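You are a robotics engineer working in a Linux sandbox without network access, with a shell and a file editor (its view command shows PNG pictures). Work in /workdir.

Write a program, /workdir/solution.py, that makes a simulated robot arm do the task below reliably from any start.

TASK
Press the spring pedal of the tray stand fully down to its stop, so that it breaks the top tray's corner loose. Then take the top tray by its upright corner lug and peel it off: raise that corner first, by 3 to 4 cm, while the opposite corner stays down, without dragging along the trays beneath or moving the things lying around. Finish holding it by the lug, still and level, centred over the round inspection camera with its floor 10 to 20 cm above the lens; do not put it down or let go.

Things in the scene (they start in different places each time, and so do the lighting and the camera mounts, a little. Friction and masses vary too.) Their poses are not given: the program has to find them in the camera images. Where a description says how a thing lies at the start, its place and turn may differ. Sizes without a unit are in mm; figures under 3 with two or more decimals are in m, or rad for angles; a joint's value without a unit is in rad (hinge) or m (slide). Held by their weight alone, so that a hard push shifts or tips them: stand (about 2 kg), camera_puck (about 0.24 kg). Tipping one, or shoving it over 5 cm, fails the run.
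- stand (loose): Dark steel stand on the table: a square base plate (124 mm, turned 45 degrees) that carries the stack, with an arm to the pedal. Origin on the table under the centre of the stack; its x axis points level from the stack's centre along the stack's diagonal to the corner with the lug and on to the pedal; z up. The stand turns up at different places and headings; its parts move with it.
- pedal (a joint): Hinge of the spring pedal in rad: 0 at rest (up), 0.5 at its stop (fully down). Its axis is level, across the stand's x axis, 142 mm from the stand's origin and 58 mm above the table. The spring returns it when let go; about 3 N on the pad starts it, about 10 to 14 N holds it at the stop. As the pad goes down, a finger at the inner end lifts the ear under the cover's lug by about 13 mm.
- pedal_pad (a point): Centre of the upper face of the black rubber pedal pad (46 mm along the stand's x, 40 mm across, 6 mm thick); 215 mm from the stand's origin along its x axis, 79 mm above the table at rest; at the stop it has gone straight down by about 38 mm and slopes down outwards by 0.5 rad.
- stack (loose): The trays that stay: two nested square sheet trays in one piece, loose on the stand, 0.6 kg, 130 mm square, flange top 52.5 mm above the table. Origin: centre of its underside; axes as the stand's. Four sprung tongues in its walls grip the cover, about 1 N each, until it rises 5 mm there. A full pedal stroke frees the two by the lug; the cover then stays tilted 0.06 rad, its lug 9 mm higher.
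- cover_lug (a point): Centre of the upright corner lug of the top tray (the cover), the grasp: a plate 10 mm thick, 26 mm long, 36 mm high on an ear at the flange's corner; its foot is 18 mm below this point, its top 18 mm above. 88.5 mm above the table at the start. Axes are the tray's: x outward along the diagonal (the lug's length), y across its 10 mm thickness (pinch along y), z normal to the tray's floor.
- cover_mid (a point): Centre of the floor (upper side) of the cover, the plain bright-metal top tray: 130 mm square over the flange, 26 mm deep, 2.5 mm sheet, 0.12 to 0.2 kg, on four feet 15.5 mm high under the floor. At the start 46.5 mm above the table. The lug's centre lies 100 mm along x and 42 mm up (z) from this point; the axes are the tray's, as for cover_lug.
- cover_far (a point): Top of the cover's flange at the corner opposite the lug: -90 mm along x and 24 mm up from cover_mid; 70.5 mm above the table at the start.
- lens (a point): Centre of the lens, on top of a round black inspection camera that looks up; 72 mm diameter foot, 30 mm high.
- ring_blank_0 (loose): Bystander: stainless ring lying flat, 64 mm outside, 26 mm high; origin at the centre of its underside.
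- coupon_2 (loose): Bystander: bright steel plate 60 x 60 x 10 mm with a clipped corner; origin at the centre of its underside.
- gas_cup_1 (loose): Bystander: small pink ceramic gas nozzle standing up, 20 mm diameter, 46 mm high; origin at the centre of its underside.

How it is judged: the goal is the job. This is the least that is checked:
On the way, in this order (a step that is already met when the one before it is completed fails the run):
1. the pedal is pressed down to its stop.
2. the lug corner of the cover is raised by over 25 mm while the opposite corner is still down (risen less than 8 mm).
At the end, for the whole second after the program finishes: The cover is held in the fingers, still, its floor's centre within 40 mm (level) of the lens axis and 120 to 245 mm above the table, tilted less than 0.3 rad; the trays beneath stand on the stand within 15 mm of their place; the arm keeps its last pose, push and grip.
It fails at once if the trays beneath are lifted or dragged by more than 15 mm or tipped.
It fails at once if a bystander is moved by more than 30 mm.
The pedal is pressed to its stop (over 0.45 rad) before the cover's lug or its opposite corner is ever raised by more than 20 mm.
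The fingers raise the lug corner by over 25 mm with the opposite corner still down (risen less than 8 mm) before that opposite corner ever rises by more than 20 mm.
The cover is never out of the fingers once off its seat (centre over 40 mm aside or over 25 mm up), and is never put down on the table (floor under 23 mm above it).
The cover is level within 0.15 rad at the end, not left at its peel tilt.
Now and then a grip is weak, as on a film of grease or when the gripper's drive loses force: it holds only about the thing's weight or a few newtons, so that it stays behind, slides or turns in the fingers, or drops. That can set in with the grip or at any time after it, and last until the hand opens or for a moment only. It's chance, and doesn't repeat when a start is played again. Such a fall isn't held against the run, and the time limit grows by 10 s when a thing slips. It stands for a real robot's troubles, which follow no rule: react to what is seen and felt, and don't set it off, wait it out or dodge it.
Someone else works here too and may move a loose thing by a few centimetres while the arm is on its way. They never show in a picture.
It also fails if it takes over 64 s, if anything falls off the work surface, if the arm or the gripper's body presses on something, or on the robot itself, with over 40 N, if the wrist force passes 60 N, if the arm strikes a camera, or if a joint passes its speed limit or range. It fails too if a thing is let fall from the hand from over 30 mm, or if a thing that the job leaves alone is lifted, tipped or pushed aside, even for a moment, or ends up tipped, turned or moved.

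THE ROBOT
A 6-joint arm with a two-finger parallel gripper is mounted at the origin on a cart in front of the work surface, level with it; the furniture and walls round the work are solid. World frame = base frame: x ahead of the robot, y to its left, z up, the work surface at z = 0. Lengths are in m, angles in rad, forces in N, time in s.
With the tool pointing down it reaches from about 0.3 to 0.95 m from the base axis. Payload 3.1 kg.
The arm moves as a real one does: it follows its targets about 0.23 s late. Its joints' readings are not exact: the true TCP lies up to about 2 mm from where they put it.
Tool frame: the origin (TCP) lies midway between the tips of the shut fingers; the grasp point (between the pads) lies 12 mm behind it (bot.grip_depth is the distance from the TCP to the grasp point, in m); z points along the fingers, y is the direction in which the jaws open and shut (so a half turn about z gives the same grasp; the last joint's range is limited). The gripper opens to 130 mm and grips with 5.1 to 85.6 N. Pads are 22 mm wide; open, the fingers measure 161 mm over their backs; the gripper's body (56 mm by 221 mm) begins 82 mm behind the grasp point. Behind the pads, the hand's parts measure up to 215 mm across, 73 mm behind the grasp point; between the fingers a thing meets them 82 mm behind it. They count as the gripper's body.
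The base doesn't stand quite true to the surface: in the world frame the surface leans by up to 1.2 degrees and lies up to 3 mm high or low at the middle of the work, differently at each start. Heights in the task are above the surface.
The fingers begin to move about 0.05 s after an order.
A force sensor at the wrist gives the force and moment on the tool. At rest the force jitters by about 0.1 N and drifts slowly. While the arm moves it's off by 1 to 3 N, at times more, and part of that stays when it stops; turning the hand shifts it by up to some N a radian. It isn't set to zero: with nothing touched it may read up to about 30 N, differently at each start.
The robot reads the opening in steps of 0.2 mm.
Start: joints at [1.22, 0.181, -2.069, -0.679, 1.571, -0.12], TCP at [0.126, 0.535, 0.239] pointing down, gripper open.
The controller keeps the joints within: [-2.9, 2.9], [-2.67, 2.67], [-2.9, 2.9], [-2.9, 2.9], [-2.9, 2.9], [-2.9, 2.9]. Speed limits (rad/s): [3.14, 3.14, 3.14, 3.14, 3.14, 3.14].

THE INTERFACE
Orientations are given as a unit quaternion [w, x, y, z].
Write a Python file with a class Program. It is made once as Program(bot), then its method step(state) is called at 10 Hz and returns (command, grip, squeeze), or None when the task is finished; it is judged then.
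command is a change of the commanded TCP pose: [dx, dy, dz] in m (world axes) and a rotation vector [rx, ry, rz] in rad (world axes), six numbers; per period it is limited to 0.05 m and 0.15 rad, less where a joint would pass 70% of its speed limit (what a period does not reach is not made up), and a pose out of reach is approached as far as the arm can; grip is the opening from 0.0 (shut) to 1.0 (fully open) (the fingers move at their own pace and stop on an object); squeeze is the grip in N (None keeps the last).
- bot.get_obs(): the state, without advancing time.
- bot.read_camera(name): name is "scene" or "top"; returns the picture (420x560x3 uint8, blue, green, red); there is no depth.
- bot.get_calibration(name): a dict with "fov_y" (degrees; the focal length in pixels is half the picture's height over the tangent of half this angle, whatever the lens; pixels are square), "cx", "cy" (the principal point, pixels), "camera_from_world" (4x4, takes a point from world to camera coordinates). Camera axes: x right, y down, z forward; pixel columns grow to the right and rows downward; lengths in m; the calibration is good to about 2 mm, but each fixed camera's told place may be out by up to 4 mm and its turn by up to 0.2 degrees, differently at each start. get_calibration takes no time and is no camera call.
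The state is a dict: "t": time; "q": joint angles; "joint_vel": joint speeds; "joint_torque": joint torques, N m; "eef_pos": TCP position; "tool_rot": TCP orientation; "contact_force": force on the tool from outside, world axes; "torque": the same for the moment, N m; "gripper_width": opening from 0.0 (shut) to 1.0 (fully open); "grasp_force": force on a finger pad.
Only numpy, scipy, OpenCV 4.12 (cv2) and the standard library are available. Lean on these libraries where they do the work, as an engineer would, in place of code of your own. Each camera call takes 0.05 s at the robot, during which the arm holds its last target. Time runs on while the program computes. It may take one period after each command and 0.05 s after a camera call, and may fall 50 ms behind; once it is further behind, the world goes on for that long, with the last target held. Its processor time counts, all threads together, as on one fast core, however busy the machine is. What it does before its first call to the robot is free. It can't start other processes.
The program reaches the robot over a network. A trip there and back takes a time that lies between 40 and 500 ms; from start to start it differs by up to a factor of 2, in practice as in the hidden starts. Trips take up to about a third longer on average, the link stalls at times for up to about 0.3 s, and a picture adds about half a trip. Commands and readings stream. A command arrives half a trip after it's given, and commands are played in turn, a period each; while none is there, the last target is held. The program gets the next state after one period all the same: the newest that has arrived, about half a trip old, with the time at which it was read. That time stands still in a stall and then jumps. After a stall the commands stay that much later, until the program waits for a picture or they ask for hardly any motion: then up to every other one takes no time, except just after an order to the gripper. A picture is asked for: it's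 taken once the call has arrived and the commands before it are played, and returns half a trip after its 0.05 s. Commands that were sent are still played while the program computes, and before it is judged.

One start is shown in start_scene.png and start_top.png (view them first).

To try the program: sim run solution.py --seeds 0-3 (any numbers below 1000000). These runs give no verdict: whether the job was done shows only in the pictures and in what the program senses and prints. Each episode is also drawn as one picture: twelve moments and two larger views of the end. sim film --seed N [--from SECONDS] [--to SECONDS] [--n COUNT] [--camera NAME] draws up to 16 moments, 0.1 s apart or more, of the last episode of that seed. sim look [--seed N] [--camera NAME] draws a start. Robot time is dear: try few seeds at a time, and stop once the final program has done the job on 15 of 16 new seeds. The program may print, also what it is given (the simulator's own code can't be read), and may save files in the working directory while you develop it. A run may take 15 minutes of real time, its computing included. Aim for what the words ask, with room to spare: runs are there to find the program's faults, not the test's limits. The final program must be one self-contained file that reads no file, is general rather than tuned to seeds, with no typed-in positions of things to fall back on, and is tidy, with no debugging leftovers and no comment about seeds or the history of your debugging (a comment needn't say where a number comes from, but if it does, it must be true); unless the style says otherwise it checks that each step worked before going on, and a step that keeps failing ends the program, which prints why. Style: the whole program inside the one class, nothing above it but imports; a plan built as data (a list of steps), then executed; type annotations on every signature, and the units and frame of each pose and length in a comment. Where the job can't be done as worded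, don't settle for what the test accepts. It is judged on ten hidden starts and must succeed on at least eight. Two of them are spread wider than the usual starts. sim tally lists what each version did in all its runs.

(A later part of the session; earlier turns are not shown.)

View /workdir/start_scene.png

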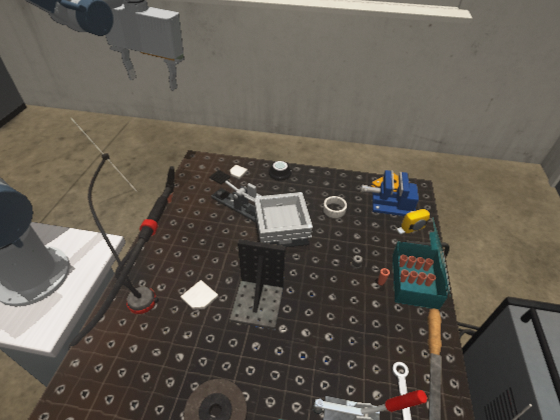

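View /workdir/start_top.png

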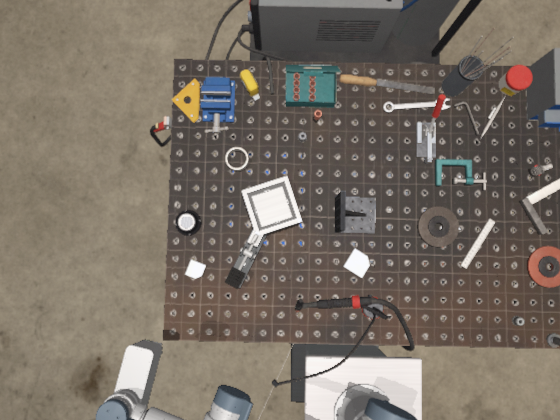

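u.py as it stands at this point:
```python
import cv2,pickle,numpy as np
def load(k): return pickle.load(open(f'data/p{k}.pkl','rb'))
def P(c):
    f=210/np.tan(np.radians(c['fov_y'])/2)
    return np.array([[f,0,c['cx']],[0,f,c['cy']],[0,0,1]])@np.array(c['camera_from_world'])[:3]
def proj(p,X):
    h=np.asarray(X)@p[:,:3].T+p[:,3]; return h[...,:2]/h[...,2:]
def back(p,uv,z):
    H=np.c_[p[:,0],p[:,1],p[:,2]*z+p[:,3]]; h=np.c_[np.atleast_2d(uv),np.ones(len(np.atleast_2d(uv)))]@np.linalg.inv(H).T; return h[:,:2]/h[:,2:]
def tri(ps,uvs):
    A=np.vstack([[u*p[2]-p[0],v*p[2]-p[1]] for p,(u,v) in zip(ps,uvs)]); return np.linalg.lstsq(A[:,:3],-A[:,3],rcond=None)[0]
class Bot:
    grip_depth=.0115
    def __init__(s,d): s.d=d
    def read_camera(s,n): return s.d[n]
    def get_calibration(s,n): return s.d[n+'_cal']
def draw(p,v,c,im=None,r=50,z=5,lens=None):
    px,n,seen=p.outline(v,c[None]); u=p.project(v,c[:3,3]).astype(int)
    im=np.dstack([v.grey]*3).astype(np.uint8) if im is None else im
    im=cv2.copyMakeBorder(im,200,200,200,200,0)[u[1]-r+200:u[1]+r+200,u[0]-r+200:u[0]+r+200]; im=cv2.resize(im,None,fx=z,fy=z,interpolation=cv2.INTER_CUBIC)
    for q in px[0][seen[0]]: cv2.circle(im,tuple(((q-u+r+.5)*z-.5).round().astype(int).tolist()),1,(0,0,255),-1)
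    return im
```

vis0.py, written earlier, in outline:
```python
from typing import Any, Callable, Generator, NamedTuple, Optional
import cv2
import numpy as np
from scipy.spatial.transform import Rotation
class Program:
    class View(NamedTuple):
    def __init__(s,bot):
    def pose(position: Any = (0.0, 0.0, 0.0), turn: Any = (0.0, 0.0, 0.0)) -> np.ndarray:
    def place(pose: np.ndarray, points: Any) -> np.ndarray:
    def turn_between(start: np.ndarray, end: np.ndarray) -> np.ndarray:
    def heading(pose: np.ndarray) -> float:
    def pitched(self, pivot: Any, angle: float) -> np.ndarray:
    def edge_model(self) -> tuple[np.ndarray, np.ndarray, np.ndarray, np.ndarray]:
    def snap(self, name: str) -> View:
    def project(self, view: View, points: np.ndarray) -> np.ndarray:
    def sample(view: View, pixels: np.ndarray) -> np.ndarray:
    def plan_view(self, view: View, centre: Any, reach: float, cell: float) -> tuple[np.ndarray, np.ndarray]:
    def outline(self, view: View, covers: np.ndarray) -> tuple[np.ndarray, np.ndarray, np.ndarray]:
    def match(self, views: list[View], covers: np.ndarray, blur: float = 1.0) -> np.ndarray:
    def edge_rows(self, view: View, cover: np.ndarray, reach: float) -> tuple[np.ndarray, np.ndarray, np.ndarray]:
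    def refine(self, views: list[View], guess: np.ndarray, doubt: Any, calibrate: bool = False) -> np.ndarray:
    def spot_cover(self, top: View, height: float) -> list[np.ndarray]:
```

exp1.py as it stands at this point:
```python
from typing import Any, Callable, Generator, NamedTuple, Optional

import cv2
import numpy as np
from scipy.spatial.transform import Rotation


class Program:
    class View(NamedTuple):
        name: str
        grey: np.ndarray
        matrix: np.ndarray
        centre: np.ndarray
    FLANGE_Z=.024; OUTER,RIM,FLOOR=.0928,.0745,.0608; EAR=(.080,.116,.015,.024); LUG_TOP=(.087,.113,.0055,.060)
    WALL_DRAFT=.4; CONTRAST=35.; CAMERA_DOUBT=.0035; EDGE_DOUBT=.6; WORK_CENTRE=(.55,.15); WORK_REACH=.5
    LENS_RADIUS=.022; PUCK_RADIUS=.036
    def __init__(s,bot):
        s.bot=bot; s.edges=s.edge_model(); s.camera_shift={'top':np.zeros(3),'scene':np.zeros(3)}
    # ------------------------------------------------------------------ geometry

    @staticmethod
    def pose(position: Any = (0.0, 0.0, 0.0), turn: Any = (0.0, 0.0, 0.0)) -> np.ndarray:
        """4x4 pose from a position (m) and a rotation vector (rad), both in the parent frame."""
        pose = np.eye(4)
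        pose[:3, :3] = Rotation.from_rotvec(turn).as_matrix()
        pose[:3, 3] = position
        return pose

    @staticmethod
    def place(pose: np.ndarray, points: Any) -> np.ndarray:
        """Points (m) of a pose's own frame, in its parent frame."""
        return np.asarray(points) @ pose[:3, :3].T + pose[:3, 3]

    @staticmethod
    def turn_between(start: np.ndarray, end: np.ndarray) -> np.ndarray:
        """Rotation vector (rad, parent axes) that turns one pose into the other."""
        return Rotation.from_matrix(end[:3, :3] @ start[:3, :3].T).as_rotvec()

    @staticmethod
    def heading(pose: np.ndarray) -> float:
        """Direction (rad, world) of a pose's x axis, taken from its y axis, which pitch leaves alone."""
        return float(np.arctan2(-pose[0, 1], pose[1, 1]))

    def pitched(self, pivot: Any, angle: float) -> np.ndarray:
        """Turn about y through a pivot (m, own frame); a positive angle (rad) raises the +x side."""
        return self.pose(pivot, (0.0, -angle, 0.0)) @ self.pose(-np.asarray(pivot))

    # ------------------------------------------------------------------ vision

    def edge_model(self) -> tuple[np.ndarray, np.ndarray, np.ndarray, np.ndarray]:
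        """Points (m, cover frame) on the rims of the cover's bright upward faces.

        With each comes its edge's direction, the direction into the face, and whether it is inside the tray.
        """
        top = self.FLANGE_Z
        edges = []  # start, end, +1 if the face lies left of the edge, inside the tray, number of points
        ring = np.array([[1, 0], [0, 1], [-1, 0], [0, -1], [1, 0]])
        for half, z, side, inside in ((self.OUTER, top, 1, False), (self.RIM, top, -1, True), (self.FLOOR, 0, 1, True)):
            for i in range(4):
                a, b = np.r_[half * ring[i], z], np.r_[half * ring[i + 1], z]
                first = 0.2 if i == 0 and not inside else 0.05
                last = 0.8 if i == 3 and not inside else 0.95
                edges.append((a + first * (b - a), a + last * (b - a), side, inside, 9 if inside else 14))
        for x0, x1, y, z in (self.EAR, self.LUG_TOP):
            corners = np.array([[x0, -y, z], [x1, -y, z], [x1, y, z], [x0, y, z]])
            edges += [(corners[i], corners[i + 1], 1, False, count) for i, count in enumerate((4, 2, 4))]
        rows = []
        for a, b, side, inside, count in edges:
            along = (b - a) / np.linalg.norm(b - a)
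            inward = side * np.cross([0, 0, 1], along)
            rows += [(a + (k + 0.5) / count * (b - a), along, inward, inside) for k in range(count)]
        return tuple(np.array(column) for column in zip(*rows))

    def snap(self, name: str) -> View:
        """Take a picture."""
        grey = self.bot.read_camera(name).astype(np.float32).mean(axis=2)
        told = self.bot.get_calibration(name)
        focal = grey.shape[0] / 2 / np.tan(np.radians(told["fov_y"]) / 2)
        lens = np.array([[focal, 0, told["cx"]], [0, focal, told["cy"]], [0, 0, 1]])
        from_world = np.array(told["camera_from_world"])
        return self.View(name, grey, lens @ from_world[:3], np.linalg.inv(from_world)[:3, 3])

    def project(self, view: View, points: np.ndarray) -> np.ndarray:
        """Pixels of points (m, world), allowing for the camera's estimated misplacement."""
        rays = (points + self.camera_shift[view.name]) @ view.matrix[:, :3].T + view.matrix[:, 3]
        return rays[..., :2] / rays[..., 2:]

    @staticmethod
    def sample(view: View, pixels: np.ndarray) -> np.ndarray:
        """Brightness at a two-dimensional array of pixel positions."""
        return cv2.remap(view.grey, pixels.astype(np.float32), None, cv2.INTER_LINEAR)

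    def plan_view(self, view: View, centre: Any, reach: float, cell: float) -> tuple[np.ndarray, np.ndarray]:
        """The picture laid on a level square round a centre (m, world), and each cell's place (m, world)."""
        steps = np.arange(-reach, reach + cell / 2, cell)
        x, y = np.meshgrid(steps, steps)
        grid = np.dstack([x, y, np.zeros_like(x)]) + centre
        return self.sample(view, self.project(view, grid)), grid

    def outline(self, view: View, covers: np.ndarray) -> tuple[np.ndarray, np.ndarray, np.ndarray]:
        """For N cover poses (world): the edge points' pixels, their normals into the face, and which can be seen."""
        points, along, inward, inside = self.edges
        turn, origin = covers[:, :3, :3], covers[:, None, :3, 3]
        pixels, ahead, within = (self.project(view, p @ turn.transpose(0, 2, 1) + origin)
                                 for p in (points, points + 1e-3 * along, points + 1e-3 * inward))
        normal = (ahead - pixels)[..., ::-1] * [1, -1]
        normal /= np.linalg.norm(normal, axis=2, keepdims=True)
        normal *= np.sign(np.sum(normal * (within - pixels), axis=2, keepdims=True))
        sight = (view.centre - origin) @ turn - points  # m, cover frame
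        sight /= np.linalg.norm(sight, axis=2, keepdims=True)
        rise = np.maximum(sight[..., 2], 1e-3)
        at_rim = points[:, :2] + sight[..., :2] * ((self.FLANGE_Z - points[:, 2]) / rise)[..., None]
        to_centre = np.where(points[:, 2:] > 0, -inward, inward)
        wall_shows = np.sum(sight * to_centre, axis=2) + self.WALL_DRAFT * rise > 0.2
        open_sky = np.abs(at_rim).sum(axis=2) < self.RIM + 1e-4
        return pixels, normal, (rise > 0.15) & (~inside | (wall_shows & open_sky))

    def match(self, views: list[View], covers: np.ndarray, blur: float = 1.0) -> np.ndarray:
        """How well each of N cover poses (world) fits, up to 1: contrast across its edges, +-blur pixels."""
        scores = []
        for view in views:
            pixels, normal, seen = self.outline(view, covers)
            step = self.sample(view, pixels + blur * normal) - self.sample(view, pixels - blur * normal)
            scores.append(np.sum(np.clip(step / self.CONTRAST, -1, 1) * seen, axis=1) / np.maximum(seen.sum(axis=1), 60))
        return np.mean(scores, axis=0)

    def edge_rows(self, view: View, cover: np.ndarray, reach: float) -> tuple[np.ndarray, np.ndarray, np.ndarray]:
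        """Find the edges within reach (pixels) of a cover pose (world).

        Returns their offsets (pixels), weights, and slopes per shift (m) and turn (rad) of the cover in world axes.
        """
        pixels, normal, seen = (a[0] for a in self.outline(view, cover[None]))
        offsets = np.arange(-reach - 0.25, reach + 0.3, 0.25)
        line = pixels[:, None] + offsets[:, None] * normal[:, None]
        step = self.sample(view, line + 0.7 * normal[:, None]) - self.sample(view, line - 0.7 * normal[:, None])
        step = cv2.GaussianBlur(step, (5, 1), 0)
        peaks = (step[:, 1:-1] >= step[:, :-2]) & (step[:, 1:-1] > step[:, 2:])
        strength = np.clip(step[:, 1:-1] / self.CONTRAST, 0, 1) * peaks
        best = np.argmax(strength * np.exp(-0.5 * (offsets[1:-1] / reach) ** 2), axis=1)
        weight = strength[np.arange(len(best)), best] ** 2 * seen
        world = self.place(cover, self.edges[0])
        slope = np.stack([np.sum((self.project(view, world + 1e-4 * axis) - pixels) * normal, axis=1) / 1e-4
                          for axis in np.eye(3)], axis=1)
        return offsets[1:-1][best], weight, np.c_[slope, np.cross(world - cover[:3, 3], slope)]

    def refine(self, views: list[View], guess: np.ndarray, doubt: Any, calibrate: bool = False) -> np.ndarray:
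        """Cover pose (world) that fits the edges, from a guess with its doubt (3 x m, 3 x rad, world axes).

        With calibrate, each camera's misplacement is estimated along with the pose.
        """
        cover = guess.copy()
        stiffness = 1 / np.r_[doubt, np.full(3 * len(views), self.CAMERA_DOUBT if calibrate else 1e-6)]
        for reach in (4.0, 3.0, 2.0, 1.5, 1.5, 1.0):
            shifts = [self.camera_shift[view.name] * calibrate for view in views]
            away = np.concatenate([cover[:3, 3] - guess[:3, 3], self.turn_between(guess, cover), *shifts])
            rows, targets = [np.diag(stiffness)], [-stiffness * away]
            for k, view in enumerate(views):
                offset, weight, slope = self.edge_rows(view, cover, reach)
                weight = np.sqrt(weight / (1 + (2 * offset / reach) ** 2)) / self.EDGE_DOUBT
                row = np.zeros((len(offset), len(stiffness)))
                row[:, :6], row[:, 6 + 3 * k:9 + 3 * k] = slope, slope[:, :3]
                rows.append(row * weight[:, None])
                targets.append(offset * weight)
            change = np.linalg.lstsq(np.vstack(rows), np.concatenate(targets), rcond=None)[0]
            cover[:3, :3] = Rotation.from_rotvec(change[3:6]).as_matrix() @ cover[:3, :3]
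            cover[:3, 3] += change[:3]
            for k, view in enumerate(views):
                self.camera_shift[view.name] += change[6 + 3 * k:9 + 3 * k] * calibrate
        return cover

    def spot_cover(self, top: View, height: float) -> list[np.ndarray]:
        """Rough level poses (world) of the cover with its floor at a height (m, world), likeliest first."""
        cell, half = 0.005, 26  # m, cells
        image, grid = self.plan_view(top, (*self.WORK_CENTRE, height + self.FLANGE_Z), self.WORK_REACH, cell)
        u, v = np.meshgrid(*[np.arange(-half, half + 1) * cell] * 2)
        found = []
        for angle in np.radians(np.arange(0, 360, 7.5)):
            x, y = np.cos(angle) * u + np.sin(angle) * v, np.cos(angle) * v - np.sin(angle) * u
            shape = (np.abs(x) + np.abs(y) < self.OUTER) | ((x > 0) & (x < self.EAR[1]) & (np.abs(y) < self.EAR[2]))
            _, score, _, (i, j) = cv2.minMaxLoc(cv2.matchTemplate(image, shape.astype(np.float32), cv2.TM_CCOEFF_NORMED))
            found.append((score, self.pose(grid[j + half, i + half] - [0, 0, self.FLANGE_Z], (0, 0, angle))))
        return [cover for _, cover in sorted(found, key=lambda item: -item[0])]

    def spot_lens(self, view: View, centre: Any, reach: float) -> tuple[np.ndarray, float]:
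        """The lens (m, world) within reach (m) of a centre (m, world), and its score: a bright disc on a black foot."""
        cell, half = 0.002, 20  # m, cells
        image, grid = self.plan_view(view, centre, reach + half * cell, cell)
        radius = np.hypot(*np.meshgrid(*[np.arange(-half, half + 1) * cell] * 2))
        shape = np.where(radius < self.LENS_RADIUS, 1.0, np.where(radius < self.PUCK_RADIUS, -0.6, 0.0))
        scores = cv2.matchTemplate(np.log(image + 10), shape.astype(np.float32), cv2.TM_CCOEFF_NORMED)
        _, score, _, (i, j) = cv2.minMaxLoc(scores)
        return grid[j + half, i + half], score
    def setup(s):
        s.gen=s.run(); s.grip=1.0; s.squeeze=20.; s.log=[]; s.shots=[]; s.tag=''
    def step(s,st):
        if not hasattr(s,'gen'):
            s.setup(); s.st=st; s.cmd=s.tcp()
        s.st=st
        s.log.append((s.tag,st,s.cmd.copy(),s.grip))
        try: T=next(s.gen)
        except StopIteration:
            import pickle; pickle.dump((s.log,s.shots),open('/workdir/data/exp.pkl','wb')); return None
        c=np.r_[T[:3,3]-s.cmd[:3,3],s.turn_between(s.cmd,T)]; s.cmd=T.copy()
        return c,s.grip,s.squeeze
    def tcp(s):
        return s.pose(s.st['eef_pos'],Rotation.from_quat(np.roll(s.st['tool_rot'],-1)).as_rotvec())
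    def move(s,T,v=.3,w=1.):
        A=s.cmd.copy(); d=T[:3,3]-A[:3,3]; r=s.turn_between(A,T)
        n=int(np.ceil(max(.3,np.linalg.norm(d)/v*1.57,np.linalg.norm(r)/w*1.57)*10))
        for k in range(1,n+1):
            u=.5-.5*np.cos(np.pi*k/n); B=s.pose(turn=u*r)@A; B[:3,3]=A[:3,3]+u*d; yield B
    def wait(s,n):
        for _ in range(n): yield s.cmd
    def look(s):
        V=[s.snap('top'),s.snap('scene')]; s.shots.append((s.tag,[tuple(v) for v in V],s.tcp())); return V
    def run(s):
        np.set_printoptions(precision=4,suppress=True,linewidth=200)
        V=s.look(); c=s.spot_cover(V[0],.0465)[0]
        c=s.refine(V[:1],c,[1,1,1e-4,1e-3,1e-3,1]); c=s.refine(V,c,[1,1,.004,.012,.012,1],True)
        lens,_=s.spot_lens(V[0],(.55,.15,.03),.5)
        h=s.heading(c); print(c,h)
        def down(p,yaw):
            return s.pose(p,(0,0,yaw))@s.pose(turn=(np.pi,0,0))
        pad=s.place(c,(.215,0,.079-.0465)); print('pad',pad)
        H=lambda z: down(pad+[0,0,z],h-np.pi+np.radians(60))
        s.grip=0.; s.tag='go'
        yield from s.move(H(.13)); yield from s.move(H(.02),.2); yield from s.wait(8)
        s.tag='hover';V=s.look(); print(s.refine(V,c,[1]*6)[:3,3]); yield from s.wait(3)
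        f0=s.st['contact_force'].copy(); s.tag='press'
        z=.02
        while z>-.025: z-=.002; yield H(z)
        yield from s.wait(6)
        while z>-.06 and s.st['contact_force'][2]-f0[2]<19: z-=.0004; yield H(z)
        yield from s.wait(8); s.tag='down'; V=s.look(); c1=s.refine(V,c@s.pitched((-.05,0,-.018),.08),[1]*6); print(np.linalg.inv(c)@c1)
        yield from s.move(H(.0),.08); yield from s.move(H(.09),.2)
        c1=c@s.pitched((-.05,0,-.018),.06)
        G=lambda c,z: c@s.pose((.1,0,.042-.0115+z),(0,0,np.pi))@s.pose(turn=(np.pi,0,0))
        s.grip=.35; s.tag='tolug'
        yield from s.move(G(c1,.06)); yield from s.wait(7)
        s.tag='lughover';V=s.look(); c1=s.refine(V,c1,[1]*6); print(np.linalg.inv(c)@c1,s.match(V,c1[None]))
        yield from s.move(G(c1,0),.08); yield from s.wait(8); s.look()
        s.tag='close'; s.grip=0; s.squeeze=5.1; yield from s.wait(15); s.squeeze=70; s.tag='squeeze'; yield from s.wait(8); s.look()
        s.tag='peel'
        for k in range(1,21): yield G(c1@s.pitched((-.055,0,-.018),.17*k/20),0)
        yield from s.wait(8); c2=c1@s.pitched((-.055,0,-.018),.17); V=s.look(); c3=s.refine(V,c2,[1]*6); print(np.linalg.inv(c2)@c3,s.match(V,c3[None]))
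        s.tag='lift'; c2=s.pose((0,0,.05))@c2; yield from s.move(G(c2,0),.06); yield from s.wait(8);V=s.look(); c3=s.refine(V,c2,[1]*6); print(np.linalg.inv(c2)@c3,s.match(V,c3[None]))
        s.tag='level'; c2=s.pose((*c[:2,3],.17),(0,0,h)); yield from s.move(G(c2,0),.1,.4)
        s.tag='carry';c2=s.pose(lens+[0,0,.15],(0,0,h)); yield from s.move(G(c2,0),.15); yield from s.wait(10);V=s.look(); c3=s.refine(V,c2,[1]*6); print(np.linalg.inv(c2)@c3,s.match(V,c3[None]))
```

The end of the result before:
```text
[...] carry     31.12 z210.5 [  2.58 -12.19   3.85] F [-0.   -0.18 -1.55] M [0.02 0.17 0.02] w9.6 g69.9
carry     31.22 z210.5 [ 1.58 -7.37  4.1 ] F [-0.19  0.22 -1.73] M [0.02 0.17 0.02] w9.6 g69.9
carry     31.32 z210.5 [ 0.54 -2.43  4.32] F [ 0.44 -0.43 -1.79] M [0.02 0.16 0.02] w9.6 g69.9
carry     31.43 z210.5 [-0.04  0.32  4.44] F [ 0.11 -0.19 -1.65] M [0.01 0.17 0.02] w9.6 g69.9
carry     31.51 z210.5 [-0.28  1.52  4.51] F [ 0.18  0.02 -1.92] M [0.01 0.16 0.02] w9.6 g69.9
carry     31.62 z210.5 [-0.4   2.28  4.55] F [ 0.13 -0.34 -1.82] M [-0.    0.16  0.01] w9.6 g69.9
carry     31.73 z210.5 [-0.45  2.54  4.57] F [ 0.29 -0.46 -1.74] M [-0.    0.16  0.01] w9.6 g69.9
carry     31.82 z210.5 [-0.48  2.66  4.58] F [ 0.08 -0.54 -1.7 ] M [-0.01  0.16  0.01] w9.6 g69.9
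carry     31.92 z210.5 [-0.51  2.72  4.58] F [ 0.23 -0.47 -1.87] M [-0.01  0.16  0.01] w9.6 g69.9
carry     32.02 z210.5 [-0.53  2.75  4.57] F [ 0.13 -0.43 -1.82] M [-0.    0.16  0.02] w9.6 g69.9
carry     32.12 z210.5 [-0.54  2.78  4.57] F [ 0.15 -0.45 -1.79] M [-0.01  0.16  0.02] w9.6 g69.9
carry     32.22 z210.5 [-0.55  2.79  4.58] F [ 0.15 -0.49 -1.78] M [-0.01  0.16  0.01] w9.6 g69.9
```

View /workdir/pics/film_9_3.png

```bash
cd /workdir; cp data/exp.pkl data/exp3.pkl; python - <<'E'
from u import *
from vis0 import *
L,S=pickle.load(open('data/exp.pkl','rb'))
o=[]
for tag,V,T in S[1:]:
    a=V[0][1][130:310,150:350];b=V[1][1][90:270,170:370]
    im=cv2.resize(np.vstack([a,b]).astype(np.uint8),None,fx=2.4,fy=2.4,interpolation=cv2.INTER_CUBIC);cv2.putText(im,tag,(5,20),0,.7,255);o.append(im)
cv2.imwrite('z.png',np.vstack([np.hstack(o[:4]),np.hstack(o[4:8])]))
for i in (0,35,130,190,250,-1):
    t,st,c,g=L[i];T=Rotation.from_quat(np.roll(st['tool_rot'],-1)); print(t,(T*Rotation.from_matrix(c[:3,:3]).inv()).as_rotvec().round(4),st['q'].round(2))
E
```

View /workdir/z.png

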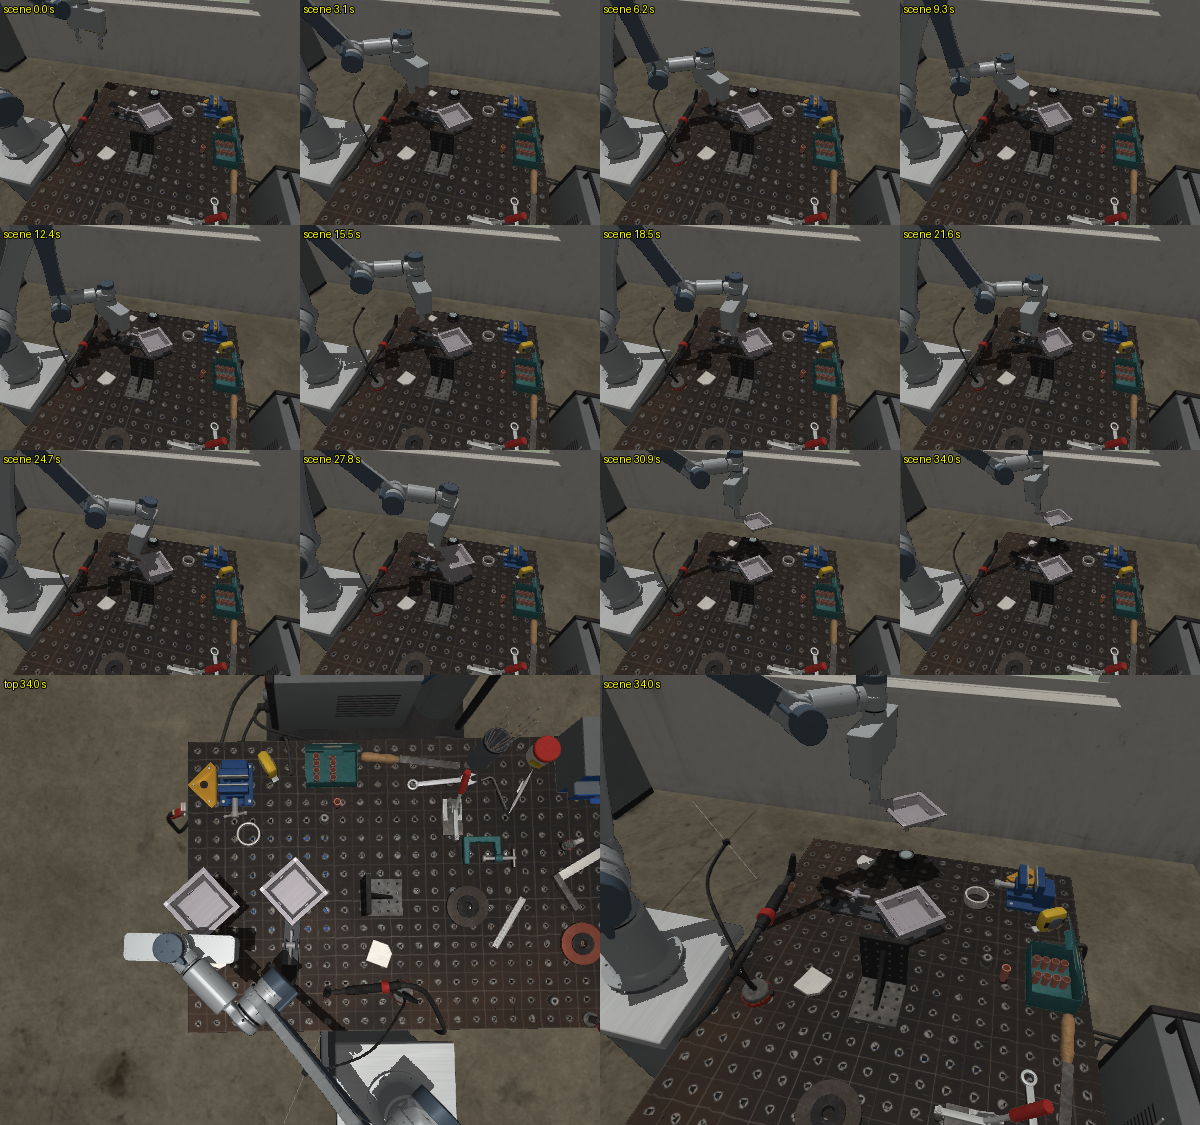

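```text
 [ 0.  0. -0.] [ 1.22  0.18 -2.07 -0.68  1.57 -0.12]
go [ 0.0099 -0.0051  0.002 ] [ 0.53  0.35 -2.56 -1.35  1.58 -0.46]
down [ 0.0056 -0.0038  0.0013] [ 0.53  0.32 -2.55 -1.31  1.57 -0.46]
close [ 0.0006 -0.011   0.0011] [ 0.4   0.46 -2.3  -1.17  1.59  0.48]
level [ 0.0015 -0.0048  0.0007] [ 0.36  0.31 -2.06 -0.63  1.66  0.43]
carry [ 0.0007 -0.011   0.0014] [ 0.77  0.37 -1.88 -0.69  1.56  0.83]
```

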